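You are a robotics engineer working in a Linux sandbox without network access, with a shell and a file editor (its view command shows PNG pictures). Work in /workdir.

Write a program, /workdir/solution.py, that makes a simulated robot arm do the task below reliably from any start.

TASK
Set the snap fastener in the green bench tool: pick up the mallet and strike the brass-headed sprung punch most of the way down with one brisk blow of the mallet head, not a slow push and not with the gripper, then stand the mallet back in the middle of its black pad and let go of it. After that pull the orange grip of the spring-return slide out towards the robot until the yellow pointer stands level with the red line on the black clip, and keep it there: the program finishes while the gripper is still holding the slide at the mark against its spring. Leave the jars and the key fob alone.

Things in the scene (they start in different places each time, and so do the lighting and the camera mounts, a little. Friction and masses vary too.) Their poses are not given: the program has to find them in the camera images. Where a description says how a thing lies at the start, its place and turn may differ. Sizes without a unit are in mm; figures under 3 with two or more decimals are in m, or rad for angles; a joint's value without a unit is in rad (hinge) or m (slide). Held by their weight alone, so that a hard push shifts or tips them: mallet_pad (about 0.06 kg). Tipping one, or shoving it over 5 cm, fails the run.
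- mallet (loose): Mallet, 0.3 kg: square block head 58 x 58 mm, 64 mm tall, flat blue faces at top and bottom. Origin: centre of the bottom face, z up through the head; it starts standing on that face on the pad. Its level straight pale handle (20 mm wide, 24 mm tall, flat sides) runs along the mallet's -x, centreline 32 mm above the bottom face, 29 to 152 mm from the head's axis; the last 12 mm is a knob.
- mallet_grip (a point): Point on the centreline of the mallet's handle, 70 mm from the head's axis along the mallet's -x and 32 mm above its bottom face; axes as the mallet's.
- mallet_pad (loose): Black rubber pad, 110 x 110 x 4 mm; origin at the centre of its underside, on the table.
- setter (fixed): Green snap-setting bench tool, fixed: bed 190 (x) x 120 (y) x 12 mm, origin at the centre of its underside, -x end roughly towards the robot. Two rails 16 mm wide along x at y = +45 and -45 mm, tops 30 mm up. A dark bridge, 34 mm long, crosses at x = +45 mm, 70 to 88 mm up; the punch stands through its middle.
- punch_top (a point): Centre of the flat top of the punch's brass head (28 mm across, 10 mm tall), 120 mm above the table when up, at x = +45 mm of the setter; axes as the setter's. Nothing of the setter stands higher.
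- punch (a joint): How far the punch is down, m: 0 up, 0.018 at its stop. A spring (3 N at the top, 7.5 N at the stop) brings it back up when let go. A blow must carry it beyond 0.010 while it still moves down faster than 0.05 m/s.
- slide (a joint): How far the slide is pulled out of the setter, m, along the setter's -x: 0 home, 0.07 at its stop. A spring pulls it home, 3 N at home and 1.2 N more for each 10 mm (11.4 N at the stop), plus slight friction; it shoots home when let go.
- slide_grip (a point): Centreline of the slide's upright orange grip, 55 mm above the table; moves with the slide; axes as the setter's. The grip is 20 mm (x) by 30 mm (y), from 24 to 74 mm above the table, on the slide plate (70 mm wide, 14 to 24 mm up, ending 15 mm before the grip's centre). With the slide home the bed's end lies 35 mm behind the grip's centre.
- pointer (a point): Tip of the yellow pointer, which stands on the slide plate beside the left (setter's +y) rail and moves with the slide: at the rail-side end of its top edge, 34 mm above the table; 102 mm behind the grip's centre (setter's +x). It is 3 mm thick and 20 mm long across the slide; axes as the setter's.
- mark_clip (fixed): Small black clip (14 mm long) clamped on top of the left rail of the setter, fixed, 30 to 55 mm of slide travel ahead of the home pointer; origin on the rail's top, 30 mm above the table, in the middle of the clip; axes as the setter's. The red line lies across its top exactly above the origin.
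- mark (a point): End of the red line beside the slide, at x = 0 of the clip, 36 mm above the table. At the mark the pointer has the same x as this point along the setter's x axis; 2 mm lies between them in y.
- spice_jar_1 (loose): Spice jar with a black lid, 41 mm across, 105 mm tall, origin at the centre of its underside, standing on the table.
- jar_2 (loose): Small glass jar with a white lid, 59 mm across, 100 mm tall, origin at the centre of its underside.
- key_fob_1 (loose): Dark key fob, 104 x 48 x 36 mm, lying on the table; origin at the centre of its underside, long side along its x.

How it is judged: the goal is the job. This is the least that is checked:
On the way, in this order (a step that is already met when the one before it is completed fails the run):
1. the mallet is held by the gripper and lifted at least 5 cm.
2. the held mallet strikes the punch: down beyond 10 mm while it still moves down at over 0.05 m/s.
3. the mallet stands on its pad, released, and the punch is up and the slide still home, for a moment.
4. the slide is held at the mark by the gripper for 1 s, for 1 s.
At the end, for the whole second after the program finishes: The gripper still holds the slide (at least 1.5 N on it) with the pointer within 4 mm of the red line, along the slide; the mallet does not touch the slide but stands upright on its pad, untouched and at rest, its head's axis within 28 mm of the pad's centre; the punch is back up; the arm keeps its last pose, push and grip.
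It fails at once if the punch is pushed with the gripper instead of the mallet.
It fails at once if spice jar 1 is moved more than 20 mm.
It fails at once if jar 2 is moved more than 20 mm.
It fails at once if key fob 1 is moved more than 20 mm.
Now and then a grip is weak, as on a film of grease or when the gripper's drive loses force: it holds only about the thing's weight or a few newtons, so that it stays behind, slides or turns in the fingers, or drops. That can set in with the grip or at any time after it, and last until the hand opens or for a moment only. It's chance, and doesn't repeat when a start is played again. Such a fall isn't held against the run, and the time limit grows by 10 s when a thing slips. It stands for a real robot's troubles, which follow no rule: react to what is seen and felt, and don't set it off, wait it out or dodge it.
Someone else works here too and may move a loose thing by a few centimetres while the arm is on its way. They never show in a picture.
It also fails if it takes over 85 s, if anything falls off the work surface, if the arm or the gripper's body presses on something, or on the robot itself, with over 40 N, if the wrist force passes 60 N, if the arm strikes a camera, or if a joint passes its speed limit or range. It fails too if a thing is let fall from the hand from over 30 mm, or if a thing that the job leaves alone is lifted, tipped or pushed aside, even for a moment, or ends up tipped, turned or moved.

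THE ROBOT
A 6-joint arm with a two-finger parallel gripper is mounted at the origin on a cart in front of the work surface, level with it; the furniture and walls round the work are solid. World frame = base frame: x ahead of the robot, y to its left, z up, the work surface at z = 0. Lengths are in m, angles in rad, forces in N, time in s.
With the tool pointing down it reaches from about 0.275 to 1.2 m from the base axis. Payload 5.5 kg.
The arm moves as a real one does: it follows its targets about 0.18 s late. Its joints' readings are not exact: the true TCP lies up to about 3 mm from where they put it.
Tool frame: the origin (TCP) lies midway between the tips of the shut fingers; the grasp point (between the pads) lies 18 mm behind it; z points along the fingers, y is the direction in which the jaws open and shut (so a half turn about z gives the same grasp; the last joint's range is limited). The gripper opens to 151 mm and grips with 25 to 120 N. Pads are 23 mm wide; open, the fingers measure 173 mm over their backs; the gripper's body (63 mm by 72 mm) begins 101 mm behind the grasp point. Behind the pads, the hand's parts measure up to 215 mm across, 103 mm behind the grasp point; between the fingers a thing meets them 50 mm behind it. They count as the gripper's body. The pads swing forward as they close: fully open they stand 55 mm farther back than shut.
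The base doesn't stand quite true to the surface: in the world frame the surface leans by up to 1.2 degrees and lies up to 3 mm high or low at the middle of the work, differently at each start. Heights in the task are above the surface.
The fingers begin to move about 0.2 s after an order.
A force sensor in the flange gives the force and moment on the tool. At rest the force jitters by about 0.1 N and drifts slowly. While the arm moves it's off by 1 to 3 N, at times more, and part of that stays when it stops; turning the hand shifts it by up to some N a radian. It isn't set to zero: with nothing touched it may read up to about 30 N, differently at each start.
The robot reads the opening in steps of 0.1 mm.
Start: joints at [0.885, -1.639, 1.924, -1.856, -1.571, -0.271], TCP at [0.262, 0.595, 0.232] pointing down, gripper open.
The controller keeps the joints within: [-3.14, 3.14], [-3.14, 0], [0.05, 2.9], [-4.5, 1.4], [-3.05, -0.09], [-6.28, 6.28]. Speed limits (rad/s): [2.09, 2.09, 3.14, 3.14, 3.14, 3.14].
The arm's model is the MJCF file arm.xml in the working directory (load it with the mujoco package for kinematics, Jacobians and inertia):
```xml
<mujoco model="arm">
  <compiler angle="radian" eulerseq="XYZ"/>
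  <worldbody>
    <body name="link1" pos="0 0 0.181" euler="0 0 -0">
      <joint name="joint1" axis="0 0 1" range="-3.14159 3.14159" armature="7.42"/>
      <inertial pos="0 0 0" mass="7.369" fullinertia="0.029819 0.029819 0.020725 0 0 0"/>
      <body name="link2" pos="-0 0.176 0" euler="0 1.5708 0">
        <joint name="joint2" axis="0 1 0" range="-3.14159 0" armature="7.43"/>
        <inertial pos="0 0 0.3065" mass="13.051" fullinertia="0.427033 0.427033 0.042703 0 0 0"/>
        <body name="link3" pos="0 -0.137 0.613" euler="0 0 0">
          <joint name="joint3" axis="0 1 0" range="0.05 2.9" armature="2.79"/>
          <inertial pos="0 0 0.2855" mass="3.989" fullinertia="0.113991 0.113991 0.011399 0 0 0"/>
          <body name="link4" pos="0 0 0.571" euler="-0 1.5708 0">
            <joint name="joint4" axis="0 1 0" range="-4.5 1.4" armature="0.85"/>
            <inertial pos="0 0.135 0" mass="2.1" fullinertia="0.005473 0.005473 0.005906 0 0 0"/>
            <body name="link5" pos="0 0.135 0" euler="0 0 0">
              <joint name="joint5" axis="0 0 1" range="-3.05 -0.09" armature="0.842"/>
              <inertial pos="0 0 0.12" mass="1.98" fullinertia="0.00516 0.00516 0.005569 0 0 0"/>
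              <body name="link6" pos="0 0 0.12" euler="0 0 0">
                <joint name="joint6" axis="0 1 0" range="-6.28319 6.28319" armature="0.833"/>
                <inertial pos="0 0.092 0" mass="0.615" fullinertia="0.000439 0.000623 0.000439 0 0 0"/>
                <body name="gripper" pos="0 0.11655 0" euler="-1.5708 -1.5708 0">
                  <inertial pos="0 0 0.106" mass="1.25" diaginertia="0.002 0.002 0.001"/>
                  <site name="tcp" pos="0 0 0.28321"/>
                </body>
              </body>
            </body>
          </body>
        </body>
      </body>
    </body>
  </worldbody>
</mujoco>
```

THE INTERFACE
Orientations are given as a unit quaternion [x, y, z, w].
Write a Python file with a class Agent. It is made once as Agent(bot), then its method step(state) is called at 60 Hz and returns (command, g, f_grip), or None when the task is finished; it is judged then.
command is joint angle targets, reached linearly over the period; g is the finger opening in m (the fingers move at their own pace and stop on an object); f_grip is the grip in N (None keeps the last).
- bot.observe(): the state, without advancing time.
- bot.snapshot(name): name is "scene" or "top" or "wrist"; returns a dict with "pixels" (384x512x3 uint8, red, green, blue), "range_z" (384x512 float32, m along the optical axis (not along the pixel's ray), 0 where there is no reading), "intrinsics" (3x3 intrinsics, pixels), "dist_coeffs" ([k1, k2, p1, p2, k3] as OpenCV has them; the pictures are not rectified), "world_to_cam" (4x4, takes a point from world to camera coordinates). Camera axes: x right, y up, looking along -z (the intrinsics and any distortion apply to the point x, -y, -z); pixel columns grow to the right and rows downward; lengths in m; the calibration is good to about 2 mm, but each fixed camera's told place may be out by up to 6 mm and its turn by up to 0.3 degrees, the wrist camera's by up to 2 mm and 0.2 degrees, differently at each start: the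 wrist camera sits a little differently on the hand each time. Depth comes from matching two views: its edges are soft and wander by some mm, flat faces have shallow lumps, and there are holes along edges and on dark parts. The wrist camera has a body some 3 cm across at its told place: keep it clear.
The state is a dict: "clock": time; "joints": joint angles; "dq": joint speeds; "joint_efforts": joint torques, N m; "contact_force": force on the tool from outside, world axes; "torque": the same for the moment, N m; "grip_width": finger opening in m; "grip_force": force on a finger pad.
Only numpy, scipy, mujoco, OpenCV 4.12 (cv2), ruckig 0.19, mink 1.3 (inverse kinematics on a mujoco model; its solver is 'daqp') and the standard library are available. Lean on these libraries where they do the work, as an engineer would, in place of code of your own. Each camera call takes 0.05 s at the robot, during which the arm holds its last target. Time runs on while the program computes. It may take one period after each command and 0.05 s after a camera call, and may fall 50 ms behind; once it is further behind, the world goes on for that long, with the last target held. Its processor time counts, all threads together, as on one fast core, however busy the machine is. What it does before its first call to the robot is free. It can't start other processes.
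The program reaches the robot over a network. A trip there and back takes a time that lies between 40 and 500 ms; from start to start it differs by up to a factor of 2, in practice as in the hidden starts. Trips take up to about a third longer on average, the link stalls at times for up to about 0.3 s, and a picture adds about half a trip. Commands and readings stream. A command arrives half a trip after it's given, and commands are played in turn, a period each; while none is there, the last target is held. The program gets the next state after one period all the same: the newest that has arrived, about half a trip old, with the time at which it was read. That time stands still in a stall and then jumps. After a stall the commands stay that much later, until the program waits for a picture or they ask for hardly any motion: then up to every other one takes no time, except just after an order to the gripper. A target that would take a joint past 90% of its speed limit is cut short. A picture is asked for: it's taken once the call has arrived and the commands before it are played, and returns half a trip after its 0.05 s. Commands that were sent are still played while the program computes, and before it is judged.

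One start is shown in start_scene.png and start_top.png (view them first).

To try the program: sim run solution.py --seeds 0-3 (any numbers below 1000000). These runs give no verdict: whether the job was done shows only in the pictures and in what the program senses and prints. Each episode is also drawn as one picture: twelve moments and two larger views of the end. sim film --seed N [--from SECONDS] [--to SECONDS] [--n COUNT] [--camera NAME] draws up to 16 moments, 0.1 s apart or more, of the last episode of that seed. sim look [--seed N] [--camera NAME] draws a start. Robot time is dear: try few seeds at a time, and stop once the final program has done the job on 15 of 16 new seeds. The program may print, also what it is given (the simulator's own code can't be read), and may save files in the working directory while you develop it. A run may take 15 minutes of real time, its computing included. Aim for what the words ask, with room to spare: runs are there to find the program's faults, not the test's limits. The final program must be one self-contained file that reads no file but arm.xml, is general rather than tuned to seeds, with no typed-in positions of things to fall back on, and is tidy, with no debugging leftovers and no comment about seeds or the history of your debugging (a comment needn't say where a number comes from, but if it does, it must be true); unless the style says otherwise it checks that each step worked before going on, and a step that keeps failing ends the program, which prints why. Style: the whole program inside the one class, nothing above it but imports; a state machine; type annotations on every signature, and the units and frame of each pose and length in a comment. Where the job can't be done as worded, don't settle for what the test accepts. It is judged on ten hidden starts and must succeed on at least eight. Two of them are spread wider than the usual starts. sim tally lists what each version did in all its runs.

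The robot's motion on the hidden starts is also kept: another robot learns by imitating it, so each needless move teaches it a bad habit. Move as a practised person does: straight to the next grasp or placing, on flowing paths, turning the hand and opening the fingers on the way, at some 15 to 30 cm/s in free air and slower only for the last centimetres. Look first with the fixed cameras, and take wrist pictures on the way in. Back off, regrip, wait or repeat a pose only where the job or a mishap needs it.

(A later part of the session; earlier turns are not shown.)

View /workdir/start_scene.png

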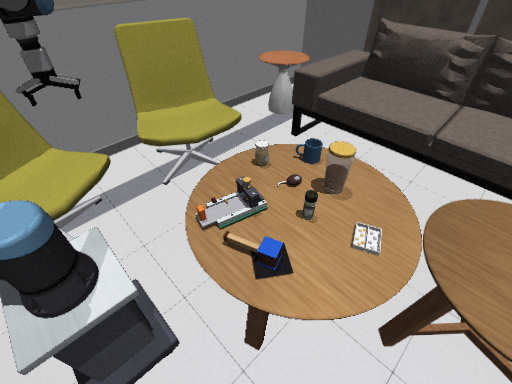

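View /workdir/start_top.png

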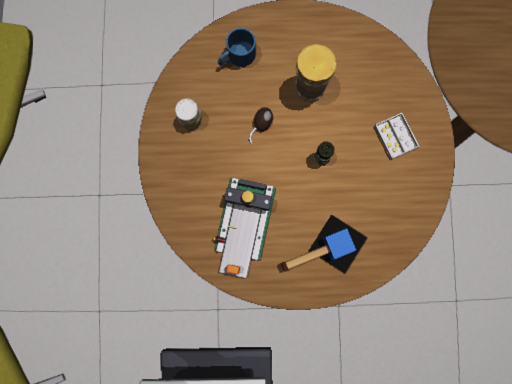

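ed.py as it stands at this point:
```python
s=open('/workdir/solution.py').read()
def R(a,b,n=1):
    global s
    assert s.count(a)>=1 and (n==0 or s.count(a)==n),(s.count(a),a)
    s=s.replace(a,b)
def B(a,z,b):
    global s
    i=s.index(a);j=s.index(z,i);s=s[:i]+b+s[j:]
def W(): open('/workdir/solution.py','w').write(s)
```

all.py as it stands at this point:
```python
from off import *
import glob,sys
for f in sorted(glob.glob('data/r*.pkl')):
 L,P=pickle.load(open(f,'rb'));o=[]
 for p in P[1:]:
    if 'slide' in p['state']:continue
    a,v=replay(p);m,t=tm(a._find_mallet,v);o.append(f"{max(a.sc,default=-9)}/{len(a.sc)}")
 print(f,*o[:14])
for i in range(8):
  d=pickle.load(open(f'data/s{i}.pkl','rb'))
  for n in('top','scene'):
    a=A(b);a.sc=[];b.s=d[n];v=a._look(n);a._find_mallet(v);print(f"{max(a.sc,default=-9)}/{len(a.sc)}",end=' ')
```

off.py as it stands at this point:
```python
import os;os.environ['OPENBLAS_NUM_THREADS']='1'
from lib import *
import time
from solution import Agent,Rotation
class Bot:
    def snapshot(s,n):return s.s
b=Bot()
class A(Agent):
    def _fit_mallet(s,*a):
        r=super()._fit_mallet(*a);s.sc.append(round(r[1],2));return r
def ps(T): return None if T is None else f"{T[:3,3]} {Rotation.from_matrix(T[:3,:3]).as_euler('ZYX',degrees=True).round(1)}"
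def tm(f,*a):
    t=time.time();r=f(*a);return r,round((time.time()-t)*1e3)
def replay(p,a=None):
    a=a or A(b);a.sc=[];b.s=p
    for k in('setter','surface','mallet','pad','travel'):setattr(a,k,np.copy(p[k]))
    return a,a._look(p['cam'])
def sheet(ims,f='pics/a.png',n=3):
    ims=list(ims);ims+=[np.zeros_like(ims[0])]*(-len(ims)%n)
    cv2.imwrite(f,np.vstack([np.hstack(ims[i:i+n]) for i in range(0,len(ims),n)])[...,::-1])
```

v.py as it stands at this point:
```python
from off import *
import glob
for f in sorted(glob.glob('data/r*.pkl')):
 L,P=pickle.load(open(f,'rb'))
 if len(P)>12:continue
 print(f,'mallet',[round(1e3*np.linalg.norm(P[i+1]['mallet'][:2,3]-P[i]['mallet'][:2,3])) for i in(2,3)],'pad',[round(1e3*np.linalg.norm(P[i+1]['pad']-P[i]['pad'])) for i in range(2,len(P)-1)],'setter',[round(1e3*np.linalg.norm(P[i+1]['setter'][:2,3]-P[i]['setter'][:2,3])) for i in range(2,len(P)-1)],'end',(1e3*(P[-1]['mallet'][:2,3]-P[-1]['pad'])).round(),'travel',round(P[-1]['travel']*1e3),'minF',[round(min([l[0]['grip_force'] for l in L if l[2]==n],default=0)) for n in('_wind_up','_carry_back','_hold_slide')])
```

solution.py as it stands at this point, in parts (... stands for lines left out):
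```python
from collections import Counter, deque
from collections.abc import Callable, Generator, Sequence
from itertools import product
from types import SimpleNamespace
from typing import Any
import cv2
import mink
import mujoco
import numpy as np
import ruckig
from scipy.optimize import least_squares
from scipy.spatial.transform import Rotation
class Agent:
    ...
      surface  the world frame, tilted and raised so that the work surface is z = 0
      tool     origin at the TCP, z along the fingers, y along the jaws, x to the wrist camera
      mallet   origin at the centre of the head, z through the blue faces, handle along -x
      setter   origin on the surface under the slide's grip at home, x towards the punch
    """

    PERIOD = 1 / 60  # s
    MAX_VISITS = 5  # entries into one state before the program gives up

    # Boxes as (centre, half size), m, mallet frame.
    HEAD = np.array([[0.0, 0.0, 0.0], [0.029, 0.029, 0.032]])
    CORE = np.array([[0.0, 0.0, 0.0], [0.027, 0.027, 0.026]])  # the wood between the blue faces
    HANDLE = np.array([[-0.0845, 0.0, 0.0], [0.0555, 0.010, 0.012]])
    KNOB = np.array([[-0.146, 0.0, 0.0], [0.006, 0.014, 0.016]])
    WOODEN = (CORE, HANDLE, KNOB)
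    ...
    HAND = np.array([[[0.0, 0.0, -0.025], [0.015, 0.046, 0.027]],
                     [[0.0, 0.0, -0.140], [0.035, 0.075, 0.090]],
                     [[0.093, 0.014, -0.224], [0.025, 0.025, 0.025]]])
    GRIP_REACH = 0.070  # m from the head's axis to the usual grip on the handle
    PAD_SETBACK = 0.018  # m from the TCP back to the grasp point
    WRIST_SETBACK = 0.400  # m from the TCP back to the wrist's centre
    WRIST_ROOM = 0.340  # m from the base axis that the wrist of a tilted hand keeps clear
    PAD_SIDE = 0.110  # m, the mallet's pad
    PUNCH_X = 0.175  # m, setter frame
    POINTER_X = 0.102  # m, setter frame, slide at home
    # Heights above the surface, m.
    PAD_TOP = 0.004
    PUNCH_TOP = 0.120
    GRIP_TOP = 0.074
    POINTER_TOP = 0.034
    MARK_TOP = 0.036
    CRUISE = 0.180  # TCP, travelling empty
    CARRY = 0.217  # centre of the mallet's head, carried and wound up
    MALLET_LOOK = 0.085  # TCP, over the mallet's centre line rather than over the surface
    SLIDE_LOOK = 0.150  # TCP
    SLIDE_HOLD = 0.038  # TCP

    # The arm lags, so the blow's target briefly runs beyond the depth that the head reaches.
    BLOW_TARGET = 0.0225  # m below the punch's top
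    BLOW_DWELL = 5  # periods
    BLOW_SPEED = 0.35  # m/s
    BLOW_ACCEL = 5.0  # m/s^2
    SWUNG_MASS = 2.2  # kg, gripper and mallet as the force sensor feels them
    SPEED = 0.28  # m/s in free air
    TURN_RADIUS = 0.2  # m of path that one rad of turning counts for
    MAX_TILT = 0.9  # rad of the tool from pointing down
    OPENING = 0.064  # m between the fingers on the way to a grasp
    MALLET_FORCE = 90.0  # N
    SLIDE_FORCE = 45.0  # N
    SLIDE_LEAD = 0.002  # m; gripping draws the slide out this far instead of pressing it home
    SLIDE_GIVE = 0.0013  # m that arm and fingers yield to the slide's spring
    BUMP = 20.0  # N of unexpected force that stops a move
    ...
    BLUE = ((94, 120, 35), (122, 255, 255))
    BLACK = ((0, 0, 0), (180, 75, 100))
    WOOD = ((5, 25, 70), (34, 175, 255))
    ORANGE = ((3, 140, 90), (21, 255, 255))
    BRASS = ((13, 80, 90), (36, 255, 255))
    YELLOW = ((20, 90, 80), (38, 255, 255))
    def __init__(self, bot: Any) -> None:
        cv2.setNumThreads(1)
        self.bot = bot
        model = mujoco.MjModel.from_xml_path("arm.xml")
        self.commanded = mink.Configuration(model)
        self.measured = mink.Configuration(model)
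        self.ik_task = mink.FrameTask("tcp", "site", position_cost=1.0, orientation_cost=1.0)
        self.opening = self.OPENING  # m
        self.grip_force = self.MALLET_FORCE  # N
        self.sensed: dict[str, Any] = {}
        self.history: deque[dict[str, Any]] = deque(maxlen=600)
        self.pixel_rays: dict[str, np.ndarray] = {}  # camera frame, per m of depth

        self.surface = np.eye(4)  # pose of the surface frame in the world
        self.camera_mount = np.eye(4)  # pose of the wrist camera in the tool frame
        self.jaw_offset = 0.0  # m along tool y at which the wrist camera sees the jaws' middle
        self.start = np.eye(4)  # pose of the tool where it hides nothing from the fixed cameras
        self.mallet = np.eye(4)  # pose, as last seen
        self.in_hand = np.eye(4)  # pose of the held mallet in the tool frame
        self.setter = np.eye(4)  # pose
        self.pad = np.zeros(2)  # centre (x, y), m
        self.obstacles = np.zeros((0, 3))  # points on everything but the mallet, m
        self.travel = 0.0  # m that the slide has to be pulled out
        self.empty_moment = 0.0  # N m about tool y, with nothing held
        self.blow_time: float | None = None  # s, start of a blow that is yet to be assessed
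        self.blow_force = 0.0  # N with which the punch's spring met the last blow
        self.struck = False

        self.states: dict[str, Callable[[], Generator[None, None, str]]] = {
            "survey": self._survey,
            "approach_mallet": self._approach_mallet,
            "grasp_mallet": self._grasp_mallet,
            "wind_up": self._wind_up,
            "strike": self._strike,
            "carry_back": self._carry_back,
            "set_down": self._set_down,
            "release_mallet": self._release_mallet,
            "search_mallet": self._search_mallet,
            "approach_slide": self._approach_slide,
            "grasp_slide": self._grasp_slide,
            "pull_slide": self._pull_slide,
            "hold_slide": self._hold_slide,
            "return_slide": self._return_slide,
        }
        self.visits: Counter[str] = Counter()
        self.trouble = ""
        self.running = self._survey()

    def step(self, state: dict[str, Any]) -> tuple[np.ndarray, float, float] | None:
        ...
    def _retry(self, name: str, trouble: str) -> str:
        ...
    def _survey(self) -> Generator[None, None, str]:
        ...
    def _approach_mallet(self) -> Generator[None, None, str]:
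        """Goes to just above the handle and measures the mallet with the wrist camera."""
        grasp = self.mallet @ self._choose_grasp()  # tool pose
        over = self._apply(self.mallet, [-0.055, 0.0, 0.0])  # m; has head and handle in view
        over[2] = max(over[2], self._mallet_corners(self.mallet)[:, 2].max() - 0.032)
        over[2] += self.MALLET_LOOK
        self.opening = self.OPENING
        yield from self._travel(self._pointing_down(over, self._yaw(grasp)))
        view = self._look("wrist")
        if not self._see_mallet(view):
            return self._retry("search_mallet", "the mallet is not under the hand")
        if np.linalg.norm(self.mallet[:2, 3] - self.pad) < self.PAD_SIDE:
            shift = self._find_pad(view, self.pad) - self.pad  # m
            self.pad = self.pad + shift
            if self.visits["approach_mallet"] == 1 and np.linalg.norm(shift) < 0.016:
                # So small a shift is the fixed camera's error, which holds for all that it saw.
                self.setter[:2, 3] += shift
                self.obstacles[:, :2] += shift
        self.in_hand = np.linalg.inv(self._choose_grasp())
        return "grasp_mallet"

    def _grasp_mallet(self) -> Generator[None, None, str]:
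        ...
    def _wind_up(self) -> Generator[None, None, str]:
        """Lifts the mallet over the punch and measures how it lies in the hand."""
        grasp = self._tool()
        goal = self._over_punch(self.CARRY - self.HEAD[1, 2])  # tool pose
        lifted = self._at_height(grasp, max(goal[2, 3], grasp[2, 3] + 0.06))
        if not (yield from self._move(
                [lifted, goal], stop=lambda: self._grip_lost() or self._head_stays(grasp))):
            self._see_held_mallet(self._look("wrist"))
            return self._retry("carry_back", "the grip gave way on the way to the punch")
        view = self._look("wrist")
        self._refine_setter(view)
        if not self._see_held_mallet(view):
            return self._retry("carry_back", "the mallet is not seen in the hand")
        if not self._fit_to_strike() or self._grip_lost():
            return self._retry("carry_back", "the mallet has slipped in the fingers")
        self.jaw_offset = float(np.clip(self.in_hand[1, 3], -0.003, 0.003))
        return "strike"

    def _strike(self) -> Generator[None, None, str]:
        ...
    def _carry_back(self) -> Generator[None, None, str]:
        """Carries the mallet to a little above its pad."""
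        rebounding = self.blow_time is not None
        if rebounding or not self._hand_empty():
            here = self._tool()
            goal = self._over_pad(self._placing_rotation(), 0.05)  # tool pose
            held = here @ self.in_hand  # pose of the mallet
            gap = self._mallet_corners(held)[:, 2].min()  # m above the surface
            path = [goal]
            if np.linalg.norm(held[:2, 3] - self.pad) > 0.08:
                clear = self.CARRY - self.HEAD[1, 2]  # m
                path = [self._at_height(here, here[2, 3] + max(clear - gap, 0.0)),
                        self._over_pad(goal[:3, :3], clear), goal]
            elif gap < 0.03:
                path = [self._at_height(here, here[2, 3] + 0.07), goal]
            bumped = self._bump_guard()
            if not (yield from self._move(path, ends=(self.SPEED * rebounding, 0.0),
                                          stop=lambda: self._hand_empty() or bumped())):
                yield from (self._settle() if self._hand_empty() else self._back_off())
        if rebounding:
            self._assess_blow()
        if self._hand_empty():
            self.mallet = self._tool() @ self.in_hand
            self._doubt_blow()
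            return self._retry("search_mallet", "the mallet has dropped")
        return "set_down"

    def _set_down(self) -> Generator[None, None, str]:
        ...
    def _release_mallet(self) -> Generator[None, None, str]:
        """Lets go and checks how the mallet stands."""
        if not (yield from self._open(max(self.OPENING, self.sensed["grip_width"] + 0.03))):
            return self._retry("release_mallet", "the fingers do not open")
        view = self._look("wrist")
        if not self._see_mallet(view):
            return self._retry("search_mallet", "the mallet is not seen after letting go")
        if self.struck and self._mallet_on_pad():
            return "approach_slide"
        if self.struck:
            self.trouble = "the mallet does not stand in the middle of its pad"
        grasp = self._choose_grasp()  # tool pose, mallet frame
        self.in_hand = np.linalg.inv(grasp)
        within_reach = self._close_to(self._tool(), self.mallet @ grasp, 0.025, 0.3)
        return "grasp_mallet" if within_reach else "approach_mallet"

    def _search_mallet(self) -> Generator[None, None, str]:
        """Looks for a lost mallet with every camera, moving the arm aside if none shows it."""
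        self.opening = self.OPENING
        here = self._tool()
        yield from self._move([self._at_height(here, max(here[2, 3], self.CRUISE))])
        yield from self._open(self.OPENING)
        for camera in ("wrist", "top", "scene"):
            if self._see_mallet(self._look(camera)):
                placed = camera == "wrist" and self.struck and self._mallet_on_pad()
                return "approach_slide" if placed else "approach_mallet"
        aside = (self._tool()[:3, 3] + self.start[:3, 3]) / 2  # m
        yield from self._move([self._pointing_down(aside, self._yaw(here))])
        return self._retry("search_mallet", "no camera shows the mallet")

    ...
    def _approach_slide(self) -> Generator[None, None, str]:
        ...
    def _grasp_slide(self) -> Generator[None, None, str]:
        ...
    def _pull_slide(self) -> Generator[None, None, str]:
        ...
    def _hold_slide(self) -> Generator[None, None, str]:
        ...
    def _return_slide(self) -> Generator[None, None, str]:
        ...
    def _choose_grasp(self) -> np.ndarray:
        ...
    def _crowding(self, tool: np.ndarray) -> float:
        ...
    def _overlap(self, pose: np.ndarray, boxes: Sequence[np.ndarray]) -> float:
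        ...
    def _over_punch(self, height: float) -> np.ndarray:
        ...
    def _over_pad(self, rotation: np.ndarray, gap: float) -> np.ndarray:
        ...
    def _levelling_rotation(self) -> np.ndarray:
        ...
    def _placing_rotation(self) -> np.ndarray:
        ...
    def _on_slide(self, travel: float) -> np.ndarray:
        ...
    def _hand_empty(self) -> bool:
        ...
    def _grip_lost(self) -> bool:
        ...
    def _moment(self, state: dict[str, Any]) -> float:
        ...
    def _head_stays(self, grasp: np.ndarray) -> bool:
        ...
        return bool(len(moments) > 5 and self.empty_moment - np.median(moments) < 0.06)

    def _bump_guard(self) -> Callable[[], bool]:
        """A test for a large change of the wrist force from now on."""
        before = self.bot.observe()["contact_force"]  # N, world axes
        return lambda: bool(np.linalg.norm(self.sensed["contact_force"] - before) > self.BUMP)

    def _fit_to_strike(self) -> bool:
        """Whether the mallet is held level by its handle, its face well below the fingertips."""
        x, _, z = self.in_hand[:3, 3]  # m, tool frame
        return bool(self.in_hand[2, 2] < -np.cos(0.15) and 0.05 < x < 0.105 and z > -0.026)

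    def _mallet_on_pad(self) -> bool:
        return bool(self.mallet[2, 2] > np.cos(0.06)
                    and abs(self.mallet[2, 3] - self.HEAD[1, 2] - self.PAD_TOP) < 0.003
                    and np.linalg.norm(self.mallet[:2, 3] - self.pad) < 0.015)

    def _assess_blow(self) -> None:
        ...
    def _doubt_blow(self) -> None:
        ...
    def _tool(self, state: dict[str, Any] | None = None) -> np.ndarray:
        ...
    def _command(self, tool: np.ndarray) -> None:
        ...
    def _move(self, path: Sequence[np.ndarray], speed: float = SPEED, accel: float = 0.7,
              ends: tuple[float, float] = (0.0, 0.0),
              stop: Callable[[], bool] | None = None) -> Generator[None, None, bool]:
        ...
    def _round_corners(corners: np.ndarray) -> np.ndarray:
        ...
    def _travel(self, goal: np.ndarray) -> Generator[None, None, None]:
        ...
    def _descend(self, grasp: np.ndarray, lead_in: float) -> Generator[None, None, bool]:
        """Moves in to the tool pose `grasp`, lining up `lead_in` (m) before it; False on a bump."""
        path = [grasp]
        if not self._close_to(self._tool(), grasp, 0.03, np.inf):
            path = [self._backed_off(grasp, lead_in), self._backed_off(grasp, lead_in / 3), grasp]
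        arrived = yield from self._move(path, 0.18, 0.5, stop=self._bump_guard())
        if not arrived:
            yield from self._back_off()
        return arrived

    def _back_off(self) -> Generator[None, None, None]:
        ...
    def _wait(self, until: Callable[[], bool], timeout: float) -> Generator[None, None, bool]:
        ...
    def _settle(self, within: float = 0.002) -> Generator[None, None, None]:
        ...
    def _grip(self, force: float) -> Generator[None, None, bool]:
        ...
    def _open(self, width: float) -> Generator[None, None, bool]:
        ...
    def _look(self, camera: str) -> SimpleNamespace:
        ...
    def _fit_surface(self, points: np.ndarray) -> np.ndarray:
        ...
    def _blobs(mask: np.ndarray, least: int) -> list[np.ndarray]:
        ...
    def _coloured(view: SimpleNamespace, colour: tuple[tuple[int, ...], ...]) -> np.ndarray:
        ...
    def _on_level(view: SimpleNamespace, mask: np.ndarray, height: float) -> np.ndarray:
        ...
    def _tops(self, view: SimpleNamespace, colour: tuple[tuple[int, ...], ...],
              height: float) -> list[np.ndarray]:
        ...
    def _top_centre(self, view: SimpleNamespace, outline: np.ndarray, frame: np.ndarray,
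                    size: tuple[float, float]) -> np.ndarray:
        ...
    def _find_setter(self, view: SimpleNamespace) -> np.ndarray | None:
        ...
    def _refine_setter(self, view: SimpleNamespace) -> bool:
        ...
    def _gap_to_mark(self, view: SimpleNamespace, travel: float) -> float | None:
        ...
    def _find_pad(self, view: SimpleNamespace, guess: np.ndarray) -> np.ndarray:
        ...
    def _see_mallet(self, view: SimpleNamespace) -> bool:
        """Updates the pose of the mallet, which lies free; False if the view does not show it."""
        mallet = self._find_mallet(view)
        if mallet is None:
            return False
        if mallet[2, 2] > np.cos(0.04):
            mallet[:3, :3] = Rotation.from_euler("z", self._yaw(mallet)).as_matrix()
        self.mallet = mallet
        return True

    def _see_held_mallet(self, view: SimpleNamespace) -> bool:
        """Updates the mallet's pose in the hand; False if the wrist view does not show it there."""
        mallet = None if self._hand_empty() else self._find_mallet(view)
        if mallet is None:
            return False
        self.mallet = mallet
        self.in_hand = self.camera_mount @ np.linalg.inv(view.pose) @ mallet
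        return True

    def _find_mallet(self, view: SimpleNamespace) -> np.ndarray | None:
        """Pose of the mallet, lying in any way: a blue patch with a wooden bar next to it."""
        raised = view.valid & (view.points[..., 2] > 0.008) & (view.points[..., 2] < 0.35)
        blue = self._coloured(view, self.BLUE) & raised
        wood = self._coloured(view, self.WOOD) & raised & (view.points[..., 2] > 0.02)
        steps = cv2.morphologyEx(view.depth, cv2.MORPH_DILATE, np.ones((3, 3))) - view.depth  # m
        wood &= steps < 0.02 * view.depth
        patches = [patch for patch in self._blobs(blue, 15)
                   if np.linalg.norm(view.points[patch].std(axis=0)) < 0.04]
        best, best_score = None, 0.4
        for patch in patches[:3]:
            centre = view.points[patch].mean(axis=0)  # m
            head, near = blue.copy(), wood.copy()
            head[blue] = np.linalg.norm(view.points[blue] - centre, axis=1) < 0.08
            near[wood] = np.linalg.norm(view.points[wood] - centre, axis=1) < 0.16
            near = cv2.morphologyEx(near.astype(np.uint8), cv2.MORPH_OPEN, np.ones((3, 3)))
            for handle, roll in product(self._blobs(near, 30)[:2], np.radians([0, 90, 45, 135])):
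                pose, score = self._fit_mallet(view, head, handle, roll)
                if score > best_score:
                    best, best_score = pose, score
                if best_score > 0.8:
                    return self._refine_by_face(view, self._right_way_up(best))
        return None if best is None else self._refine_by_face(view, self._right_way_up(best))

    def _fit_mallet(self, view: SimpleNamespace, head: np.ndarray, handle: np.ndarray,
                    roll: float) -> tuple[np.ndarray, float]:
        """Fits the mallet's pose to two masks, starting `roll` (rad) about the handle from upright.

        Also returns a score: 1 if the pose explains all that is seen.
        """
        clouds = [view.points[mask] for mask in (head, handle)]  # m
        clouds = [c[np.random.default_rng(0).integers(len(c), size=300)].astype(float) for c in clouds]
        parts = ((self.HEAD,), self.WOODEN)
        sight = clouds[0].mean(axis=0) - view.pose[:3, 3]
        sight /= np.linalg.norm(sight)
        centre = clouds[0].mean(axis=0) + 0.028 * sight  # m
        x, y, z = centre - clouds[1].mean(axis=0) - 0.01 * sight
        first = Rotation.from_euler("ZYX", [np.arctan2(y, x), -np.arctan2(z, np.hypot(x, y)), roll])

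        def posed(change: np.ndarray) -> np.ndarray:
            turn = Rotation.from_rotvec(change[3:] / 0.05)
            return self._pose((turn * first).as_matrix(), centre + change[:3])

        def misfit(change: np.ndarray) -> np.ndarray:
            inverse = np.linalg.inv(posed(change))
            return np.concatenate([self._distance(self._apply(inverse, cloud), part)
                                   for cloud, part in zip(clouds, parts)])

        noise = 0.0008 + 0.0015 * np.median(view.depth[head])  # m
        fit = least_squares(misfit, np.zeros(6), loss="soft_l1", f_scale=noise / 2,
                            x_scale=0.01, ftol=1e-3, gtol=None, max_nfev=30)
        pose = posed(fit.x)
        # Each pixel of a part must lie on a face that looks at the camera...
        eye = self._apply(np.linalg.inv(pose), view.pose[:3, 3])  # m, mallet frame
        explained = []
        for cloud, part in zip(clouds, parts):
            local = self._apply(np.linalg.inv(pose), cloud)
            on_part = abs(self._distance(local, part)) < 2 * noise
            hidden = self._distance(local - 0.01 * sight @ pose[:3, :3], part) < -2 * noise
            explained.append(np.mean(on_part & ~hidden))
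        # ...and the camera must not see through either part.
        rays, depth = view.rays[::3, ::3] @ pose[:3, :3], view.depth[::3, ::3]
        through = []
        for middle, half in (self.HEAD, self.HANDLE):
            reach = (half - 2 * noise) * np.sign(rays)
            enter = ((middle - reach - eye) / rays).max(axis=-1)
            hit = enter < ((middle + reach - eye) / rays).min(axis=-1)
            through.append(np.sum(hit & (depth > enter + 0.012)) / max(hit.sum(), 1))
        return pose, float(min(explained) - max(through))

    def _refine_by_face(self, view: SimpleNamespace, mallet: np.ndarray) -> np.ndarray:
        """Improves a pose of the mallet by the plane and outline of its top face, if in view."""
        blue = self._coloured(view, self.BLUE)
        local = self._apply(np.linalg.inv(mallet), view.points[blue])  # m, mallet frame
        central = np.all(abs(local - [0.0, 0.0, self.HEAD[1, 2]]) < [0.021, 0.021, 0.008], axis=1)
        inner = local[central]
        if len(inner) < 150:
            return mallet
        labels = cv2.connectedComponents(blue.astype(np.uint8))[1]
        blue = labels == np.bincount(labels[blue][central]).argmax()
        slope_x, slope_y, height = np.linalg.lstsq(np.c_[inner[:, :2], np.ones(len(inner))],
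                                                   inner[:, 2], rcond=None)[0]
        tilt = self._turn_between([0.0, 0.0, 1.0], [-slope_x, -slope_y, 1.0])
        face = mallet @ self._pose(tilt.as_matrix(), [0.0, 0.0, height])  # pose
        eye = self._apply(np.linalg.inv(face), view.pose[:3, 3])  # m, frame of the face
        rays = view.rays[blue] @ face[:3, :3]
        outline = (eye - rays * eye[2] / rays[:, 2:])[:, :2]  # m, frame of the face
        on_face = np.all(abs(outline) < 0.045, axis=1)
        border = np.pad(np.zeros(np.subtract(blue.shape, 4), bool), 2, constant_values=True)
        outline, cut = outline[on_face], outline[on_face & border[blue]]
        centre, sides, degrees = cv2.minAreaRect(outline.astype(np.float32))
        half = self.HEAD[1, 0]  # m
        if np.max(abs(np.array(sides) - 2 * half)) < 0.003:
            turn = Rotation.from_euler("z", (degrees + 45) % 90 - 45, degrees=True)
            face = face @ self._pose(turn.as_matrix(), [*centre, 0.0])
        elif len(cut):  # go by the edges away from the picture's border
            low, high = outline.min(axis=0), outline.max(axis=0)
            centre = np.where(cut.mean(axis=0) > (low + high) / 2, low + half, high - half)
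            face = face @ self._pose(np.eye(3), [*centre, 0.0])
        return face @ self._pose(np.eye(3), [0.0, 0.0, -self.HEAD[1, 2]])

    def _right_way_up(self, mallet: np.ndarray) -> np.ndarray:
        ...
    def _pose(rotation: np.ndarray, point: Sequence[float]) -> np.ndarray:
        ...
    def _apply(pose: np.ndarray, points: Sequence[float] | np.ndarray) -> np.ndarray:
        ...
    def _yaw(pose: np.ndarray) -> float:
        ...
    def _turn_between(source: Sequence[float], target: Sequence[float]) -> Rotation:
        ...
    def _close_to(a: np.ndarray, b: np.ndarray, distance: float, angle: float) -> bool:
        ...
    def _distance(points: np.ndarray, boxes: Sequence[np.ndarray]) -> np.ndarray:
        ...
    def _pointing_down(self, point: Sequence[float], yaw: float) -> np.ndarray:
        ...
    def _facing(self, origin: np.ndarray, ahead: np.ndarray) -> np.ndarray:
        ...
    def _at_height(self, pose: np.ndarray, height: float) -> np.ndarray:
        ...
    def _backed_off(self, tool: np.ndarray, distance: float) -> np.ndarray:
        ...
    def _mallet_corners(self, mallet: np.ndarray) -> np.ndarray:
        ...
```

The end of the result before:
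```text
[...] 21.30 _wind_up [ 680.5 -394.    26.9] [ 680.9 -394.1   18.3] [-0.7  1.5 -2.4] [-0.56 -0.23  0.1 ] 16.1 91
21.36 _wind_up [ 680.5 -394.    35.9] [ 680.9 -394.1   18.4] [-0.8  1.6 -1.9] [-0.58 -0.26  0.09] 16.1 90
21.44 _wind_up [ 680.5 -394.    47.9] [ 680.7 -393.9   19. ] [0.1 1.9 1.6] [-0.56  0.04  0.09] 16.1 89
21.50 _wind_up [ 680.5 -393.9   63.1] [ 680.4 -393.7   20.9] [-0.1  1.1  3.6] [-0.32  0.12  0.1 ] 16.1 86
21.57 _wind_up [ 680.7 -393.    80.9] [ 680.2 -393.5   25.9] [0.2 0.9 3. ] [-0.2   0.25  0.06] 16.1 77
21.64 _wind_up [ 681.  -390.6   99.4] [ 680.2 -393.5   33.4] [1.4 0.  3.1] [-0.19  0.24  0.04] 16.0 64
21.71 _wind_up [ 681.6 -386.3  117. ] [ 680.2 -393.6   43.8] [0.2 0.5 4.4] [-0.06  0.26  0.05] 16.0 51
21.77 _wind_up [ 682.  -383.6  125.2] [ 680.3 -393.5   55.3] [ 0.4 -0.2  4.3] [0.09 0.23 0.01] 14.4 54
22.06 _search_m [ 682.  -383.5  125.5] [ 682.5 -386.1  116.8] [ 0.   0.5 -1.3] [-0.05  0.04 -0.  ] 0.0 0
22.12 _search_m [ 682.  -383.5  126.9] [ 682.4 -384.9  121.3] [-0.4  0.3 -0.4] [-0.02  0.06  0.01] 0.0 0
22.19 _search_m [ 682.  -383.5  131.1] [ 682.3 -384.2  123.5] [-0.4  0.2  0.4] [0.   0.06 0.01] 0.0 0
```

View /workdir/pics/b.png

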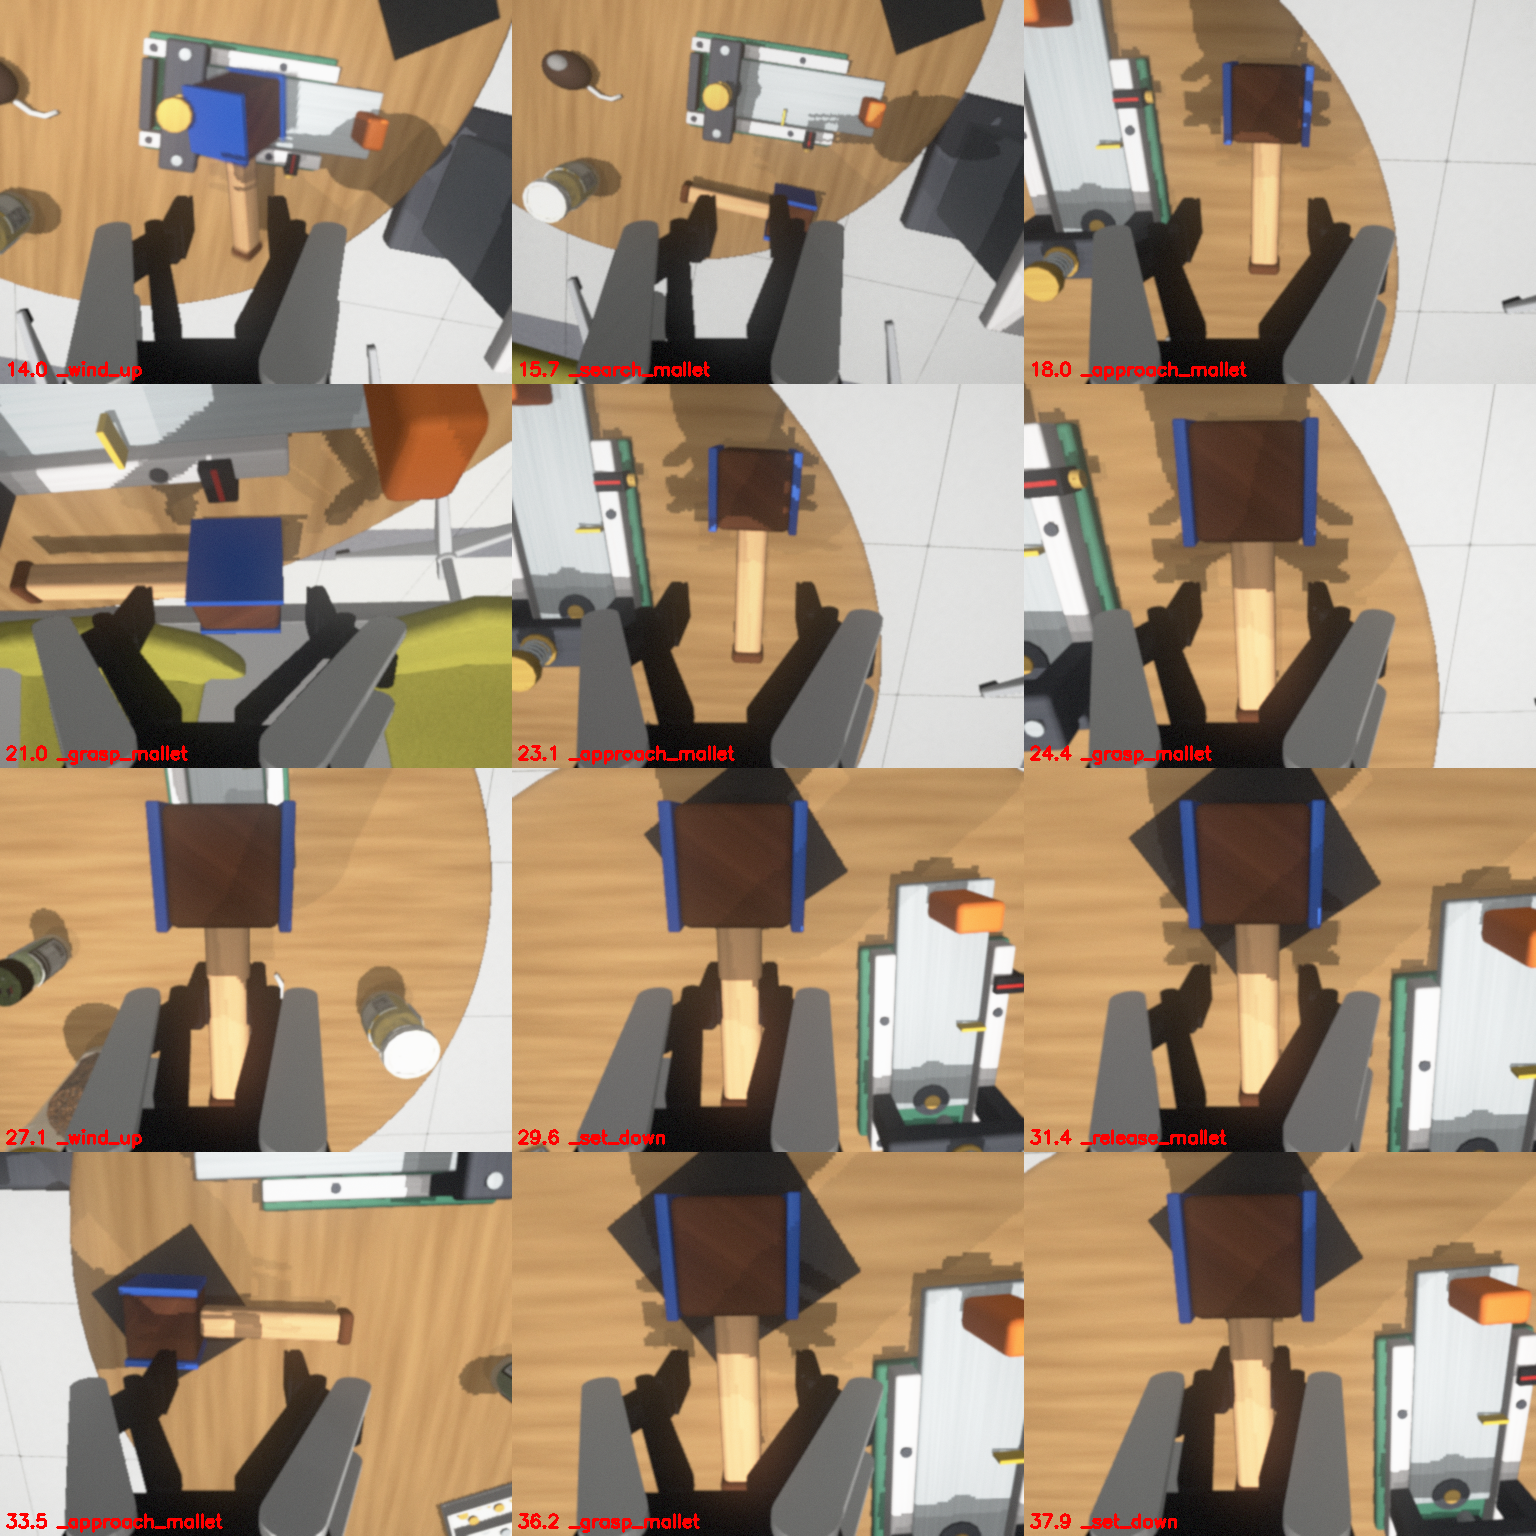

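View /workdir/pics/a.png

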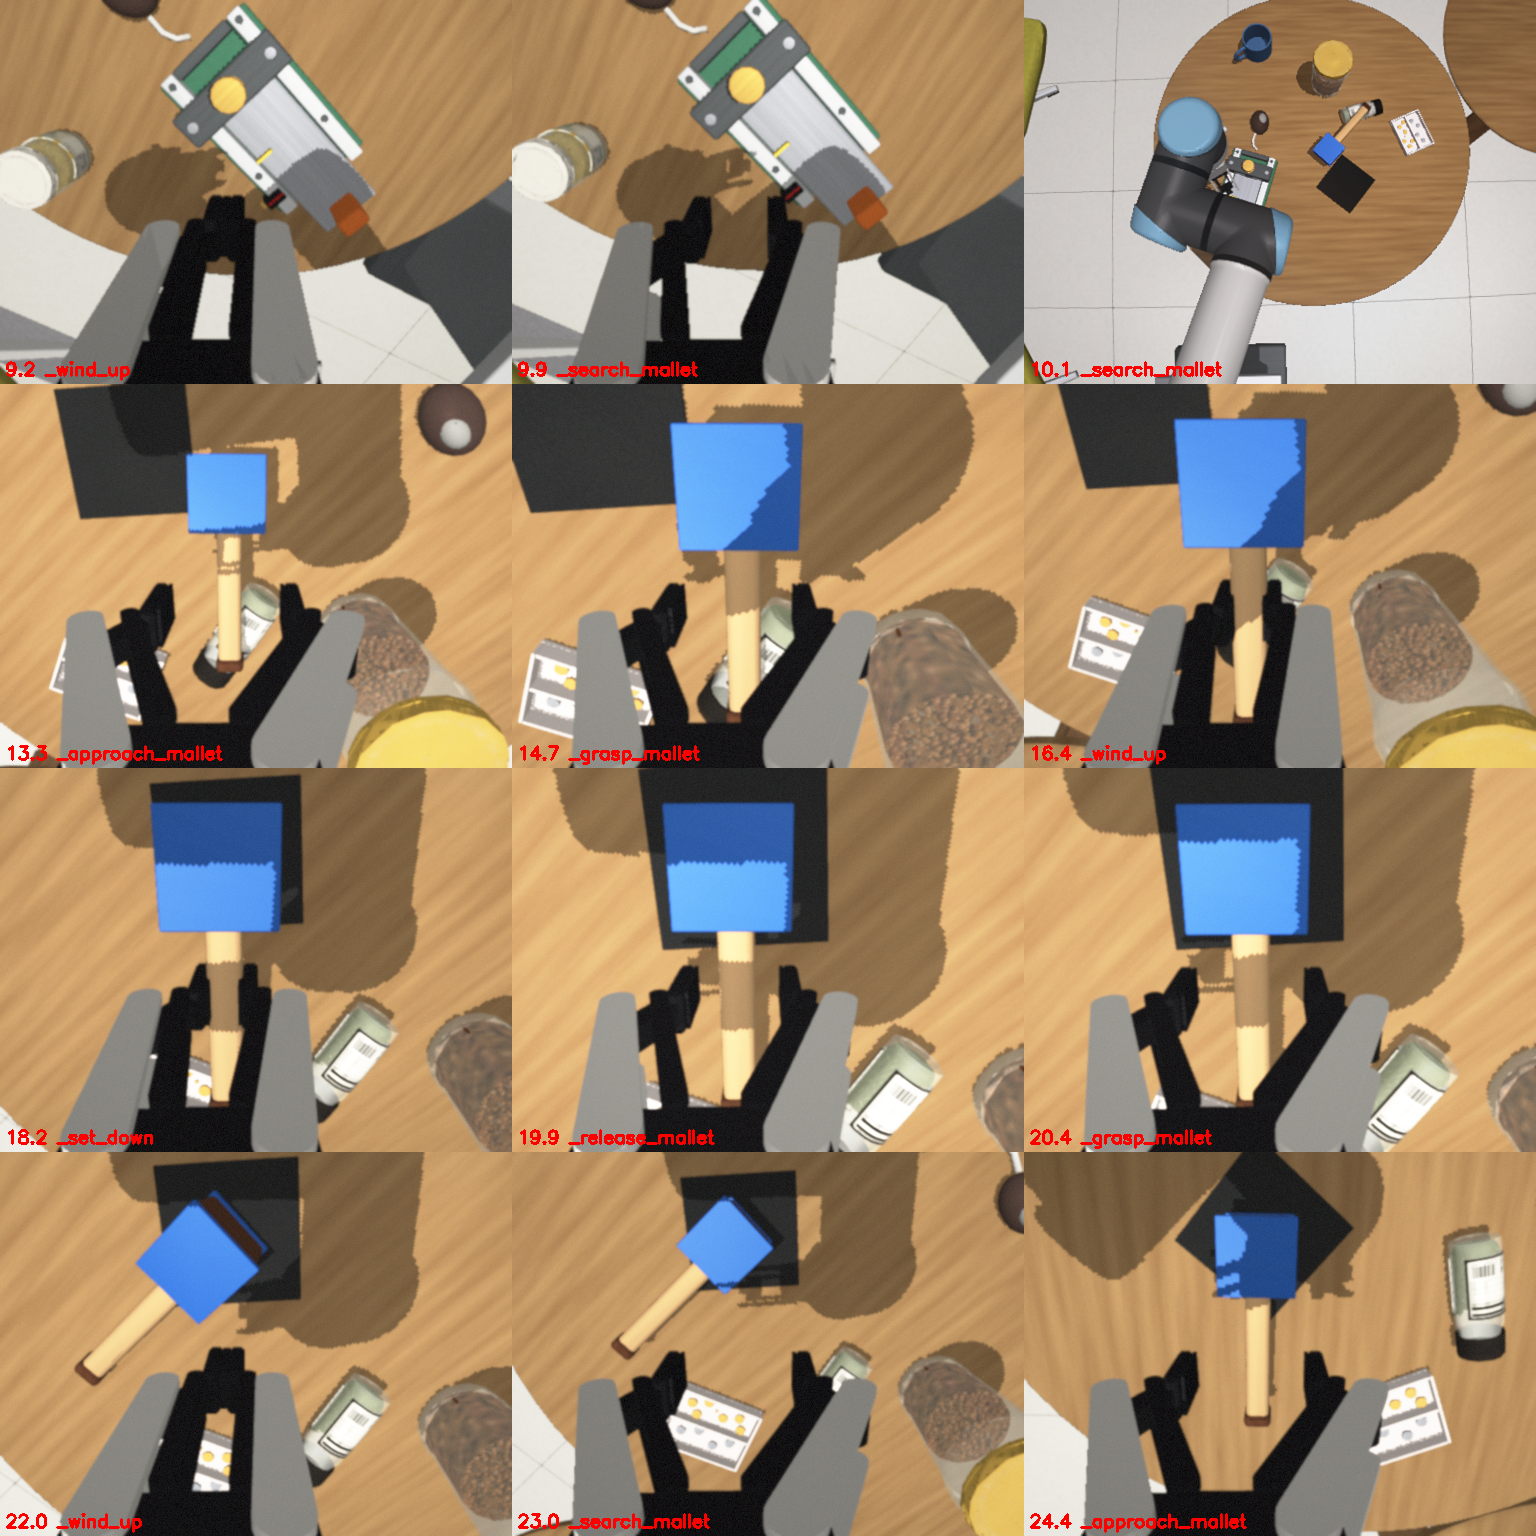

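```bash
cd /workdir; python - <<'E'
from ed import *
R('MAX_VISITS = 5','MAX_VISITS = 7')
B('''        # ...and the camera must not see through''','''    def _refine_by_face''','''        # ...the camera must not see through either part...
        rays, depth = view.rays[::3, ::3] @ pose[:3, :3], view.depth[::3, ::3]
        faults = []
        for middle, half in (self.HANDLE, self.HEAD):
            reach = (half - 2 * noise) * np.sign(rays)
            enter = ((middle - reach - eye) / rays).max(axis=-1)  # m of depth
            hit = enter < ((middle + reach - eye) / rays).min(axis=-1)
            faults.append(np.sum(hit & (depth > enter + 0.012)) / max(hit.sum(), 1))
        # ...and the head must be blue at its ends and nowhere else.
        seen = hit & (abs(depth - enter) < 0.02)
        at_end = abs(eye[2] + enter * rays[..., 2]) > self.CORE[1, 2] - noise
        faults.append(np.sum(seen & (at_end != head[::3, ::3])) / max(seen.sum(), 1))
        return pose, float(min(explained) - max(faults))

''')
B('''        if mallet is None:
            return False
        self.mallet = mallet
        self.in_hand =''','''    def _find_mallet''','''        if mallet is None:
            return False
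        self.mallet = mallet
        in_hand = self.camera_mount @ np.linalg.inv(view.pose) @ mallet  # pose, tool frame
        between_pads = self._apply(np.linalg.inv(in_hand), [[0.0, 0.0, -0.01]])  # m, mallet frame
        if self._distance(between_pads, self.WOODEN)[0] > 0.015:
            return False
        self.in_hand = in_hand
        return True

''')
B('''        grasp = self._tool()
        goal = self._over_punch''','''        self.jaw_offset = float''','''        start, standing = self._tool(), self._mallet_grounded()
        goal = self._over_punch(self.CARRY)  # tool pose
        arrived = yield from self._move(
            [self._at_height(start, goal[2, 3]), goal],
            stop=lambda: self._grip_lost() or (standing and self._head_stays(start)))
        view = self._look("wrist")
        if not self._see_held_mallet(view):
            return self._retry("search_mallet", "the mallet has slipped out of the fingers")
        if self._mallet_grounded():
            return self._retry("release_mallet", "the mallet stayed behind")
        if not self._fit_to_strike() or self._grip_lost():
            return self._retry("carry_back", "the mallet has slipped in the fingers")
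        if not arrived:
            return self._retry("wind_up", "the grip faltered for a moment")
        self._refine_setter(view)
''')
R('CARRY = 0.217  # centre of the mallet\'s head, carried and wound up','CARRY = 0.185  # the mallet\'s bottom face, carried and wound up')
R('''                clear = self.CARRY - self.HEAD[1, 2]  # m
                path = [self._at_height(here, here[2, 3] + max(clear - gap, 0.0)),
                        self._over_pad(goal[:3, :3], clear), goal]''','''                path = [self._at_height(here, here[2, 3] + max(self.CARRY - gap, 0.0)),
                        self._over_pad(goal[:3, :3], self.CARRY), goal]''')
R('''    def _mallet_on_pad(''','''    def _mallet_grounded(self) -> bool:
        """Whether the mallet was last seen on the surface or its pad, or all but."""
        return bool(self._mallet_corners(self.mallet)[:, 2].min() < self.PAD_TOP + 0.004)

    def _mallet_on_pad(''')
B('''        self.opening = self.OPENING
        here = self._tool()
        yield from self._move([self._at_height''','''        return self._retry("search_mallet", "no camera''','''        if not self._grip_lost():
            return self._retry("carry_back", "the fingers still hold something")
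        yield from self._open(max(self.opening, self.OPENING))
        for camera in ("wrist", "top", "scene"):
            if self._see_mallet(self._look(camera)):
                placed = camera == "wrist" and self.struck and self._mallet_on_pad()
                return "release_mallet" if placed else "approach_mallet"
        here = self._tool()
        aside = (here[:3, 3] + self.start[:3, 3]) / 2  # m
        yield from self._travel(self._pointing_down([*aside[:2], self.start[2, 3]], self._yaw(here)))
''')
R('''        path = [grasp]
        if not self._close_to(self._tool(), grasp, 0.03, np.inf):
            path = [self._backed_off(grasp, lead_in), self._backed_off(grasp, lead_in / 3), grasp]
''','''        if self._lined_up(grasp):
            lead_in = min(lead_in, 0.55 * (grasp[:3, 3] - self._tool()[:3, 3]) @ grasp[:3, 2])
        path = [self._backed_off(grasp, lead_in), self._backed_off(grasp, lead_in / 3), grasp]
''')
R('''        within_reach = self._close_to(self._tool(), self.mallet @ grasp, 0.025, 0.3)
        return "grasp_mallet" if within_reach else''','''        return "grasp_mallet" if self._lined_up(self.mallet @ grasp) else''')
R('''    def _fit_to_strike(''','''    def _lined_up(self, grasp: np.ndarray) -> bool:
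        """Whether the hand gets to the tool pose `grasp` by moving roughly along its fingers."""
        offset = np.linalg.inv(grasp) @ self._tool()  # pose of the tool in the frame at `grasp`
        return self._close_to(self._at_height(offset, 0.0), np.eye(4), 0.025, 0.3)

    def _fit_to_strike(''')
W()
E
python all.py; cat > v.py <<'E'
from off import *
L,P=pickle.load(open('keep/a9286.pkl','rb'))
for p in P[8:]:
    a,v=replay(p);m,t=tm(a._find_mallet,v);print(p['state'],ps(m),a.sc,t)
E
echo; python v.py
```

```text
data/r1724.pkl 0.81/1 0.96/1 0.98/1 0.96/1 0.95/1 0.97/1 0.97/1 0.97/1 0.97/1 0.95/1 0.97/1
data/r316.pkl 0.77/4 0.96/1 0.96/1 0.96/1 0.97/1 0.97/1
data/r3813.pkl 0.81/1 0.95/1 0.96/1 0.93/1 0.96/1 0.95/1 0.95/1 0.94/1 0.95/1 0.97/1 0.96/1 0.93/1 0.94/1 0.97/1
data/r3993.pkl 0.8/3 0.97/1 0.95/1 0.98/1 0.97/1 0.95/1 0.98/1 0.97/1
data/r4184.pkl 0.81/1 0.96/1 0.96/1 0.96/1 0.93/1 0.95/1
data/r4207.pkl 0.78/4 0.97/1 0.95/1 0.95/1 0.97/1 0.97/1
data/r487.pkl 0.75/4 0.94/1 0.96/1 0.98/1 0.97/1 0.97/1
data/r585.pkl 0.89/1 0.97/1 0.98/1 0.97/1 0.97/1 0.96/1
data/r5935.pkl 0.86/1 0.96/1 0.96/1 0.95/1 0.97/1 0.98/1
data/r6236.pkl 0.82/1 0.93/1 0.96/1 0.96/1 0.97/1 0.94/1
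data/r6920.pkl 0.88/1 0.92/1 0.95/1 0.97/1 0.98/1 0.95/1
data/r7215.pkl 0.68/4 0.94/1 0.94/1 0.97/1 0.97/1
data/r7298.pkl 0.89/1 0.95/1 0.92/1 0.95/1 0.93/1 0.95/1 0.95/1 0.97/1 0.97/1 0.97/1 0.96/1
data/r8020.pkl 0.84/1 0.96/1 0.97/1 0.98/1 0.97/1 0.97/1
data/r8348.pkl 0.82/1 0.98/1 0.95/1 0.95/1 0.92/1 0.95/1
data/r8600.pkl 0.85/1 0.96/1 0.98/1 -9/0 -9/0 0.83/1 0.97/1 0.98/5 0.96/5 0.97/1 0.94/1 0.93/1 0.88/1 0.97/1
data/r9286.pkl 0.91/1 0.95/1 0.96/1 0.96/1 0.96/1 0.96/1 0.97/1 0.92/1 0.44/8 0.89/10 0.86/2 0.91/6 0.94/6 0.79/16
0.87/1 0.88/1 0.85/1 0.83/1 0.82/1 0.87/1 0.74/4 0.88/1 0.65/4 0.87/1 0.81/1 0.9/1 0.68/4 0.93/1 0.9/1 0.9/1 
_wind_up [ 0.5765 -0.139   0.0927] [-75.8 -11.6 -36.1] [0.92] 36
_search_mallet [0.5124 0.0152 0.0271] [179.2  -0.3  -2.6] [0.43, 0.32, 0.44, 0.32, -0.37, -0.33, -0.13, -0.12] 229
_approach_mallet [0.5136 0.0165 0.0292] [178.   -0.2 -90.2] [-0.52, -0.1, -0.19, -0.52, -0.48, -0.44, -0.55, -0.59, -0.48, 0.89] 243
_grasp_mallet [0.5099 0.0171 0.031 ] [179.8  -0.3 -90.2] [0.16, 0.86] 48
_approach_mallet [0.5136 0.0178 0.0287] [-179.9    0.1   89.7] [-0.0, -0.04, -0.02, -0.01, -0.03, 0.91] 131
_grasp_mallet [0.5139 0.017  0.0289] [178.7  -0.  -90. ] [-0.12, -0.1, -0.1, -0.12, -0.04, 0.94] 143
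_wind_up [ 0.6191 -0.1275  0.2186] [-179.6    0.3  -89.9] [-0.07, -0.09, -0.09, -0.07, -0.15, 0.79, -0.14, 0.78, -0.07, -0.09, -0.09, -0.07, -0.15, 0.79, -0.14, 0.78] 376
_set_down [ 0.4137 -0.2912  0.0978] [178.5  -0.2  89.9] [-0.11, -0.11, -0.11, -0.11, -0.11, 0.83] 126
_release_mallet [ 0.4134 -0.2889  0.0329] [178.7  -0.  -89.8] [-0.21, -0.16, -0.14, -0.21, -0.18, 0.89] 131
_approach_mallet [ 0.4106 -0.2887  0.0325] [179.    0.1 -89.9] [0.09, 0.89] 46
_grasp_mallet [ 0.4133 -0.2886  0.0328] [177.9   0.   90. ] [-0.15, -0.07, -0.07, -0.15, -0.11, 0.91] 131
_set_down [ 0.4146 -0.2903  0.0831] [179.5   0.2 -89.9] [-0.09, -0.13, -0.14, -0.08, -0.14, 0.79, 0.79, -0.14, -0.09, -0.11, -0.1, -0.1, -0.14, 0.79, 0.79, -0.16] 383
_release_mallet [ 0.416  -0.2903  0.034 ] [178.8  -3.3  89.9] [-0.12, -0.47, -0.2, -0.11, -0.12, 0.9] 142
```

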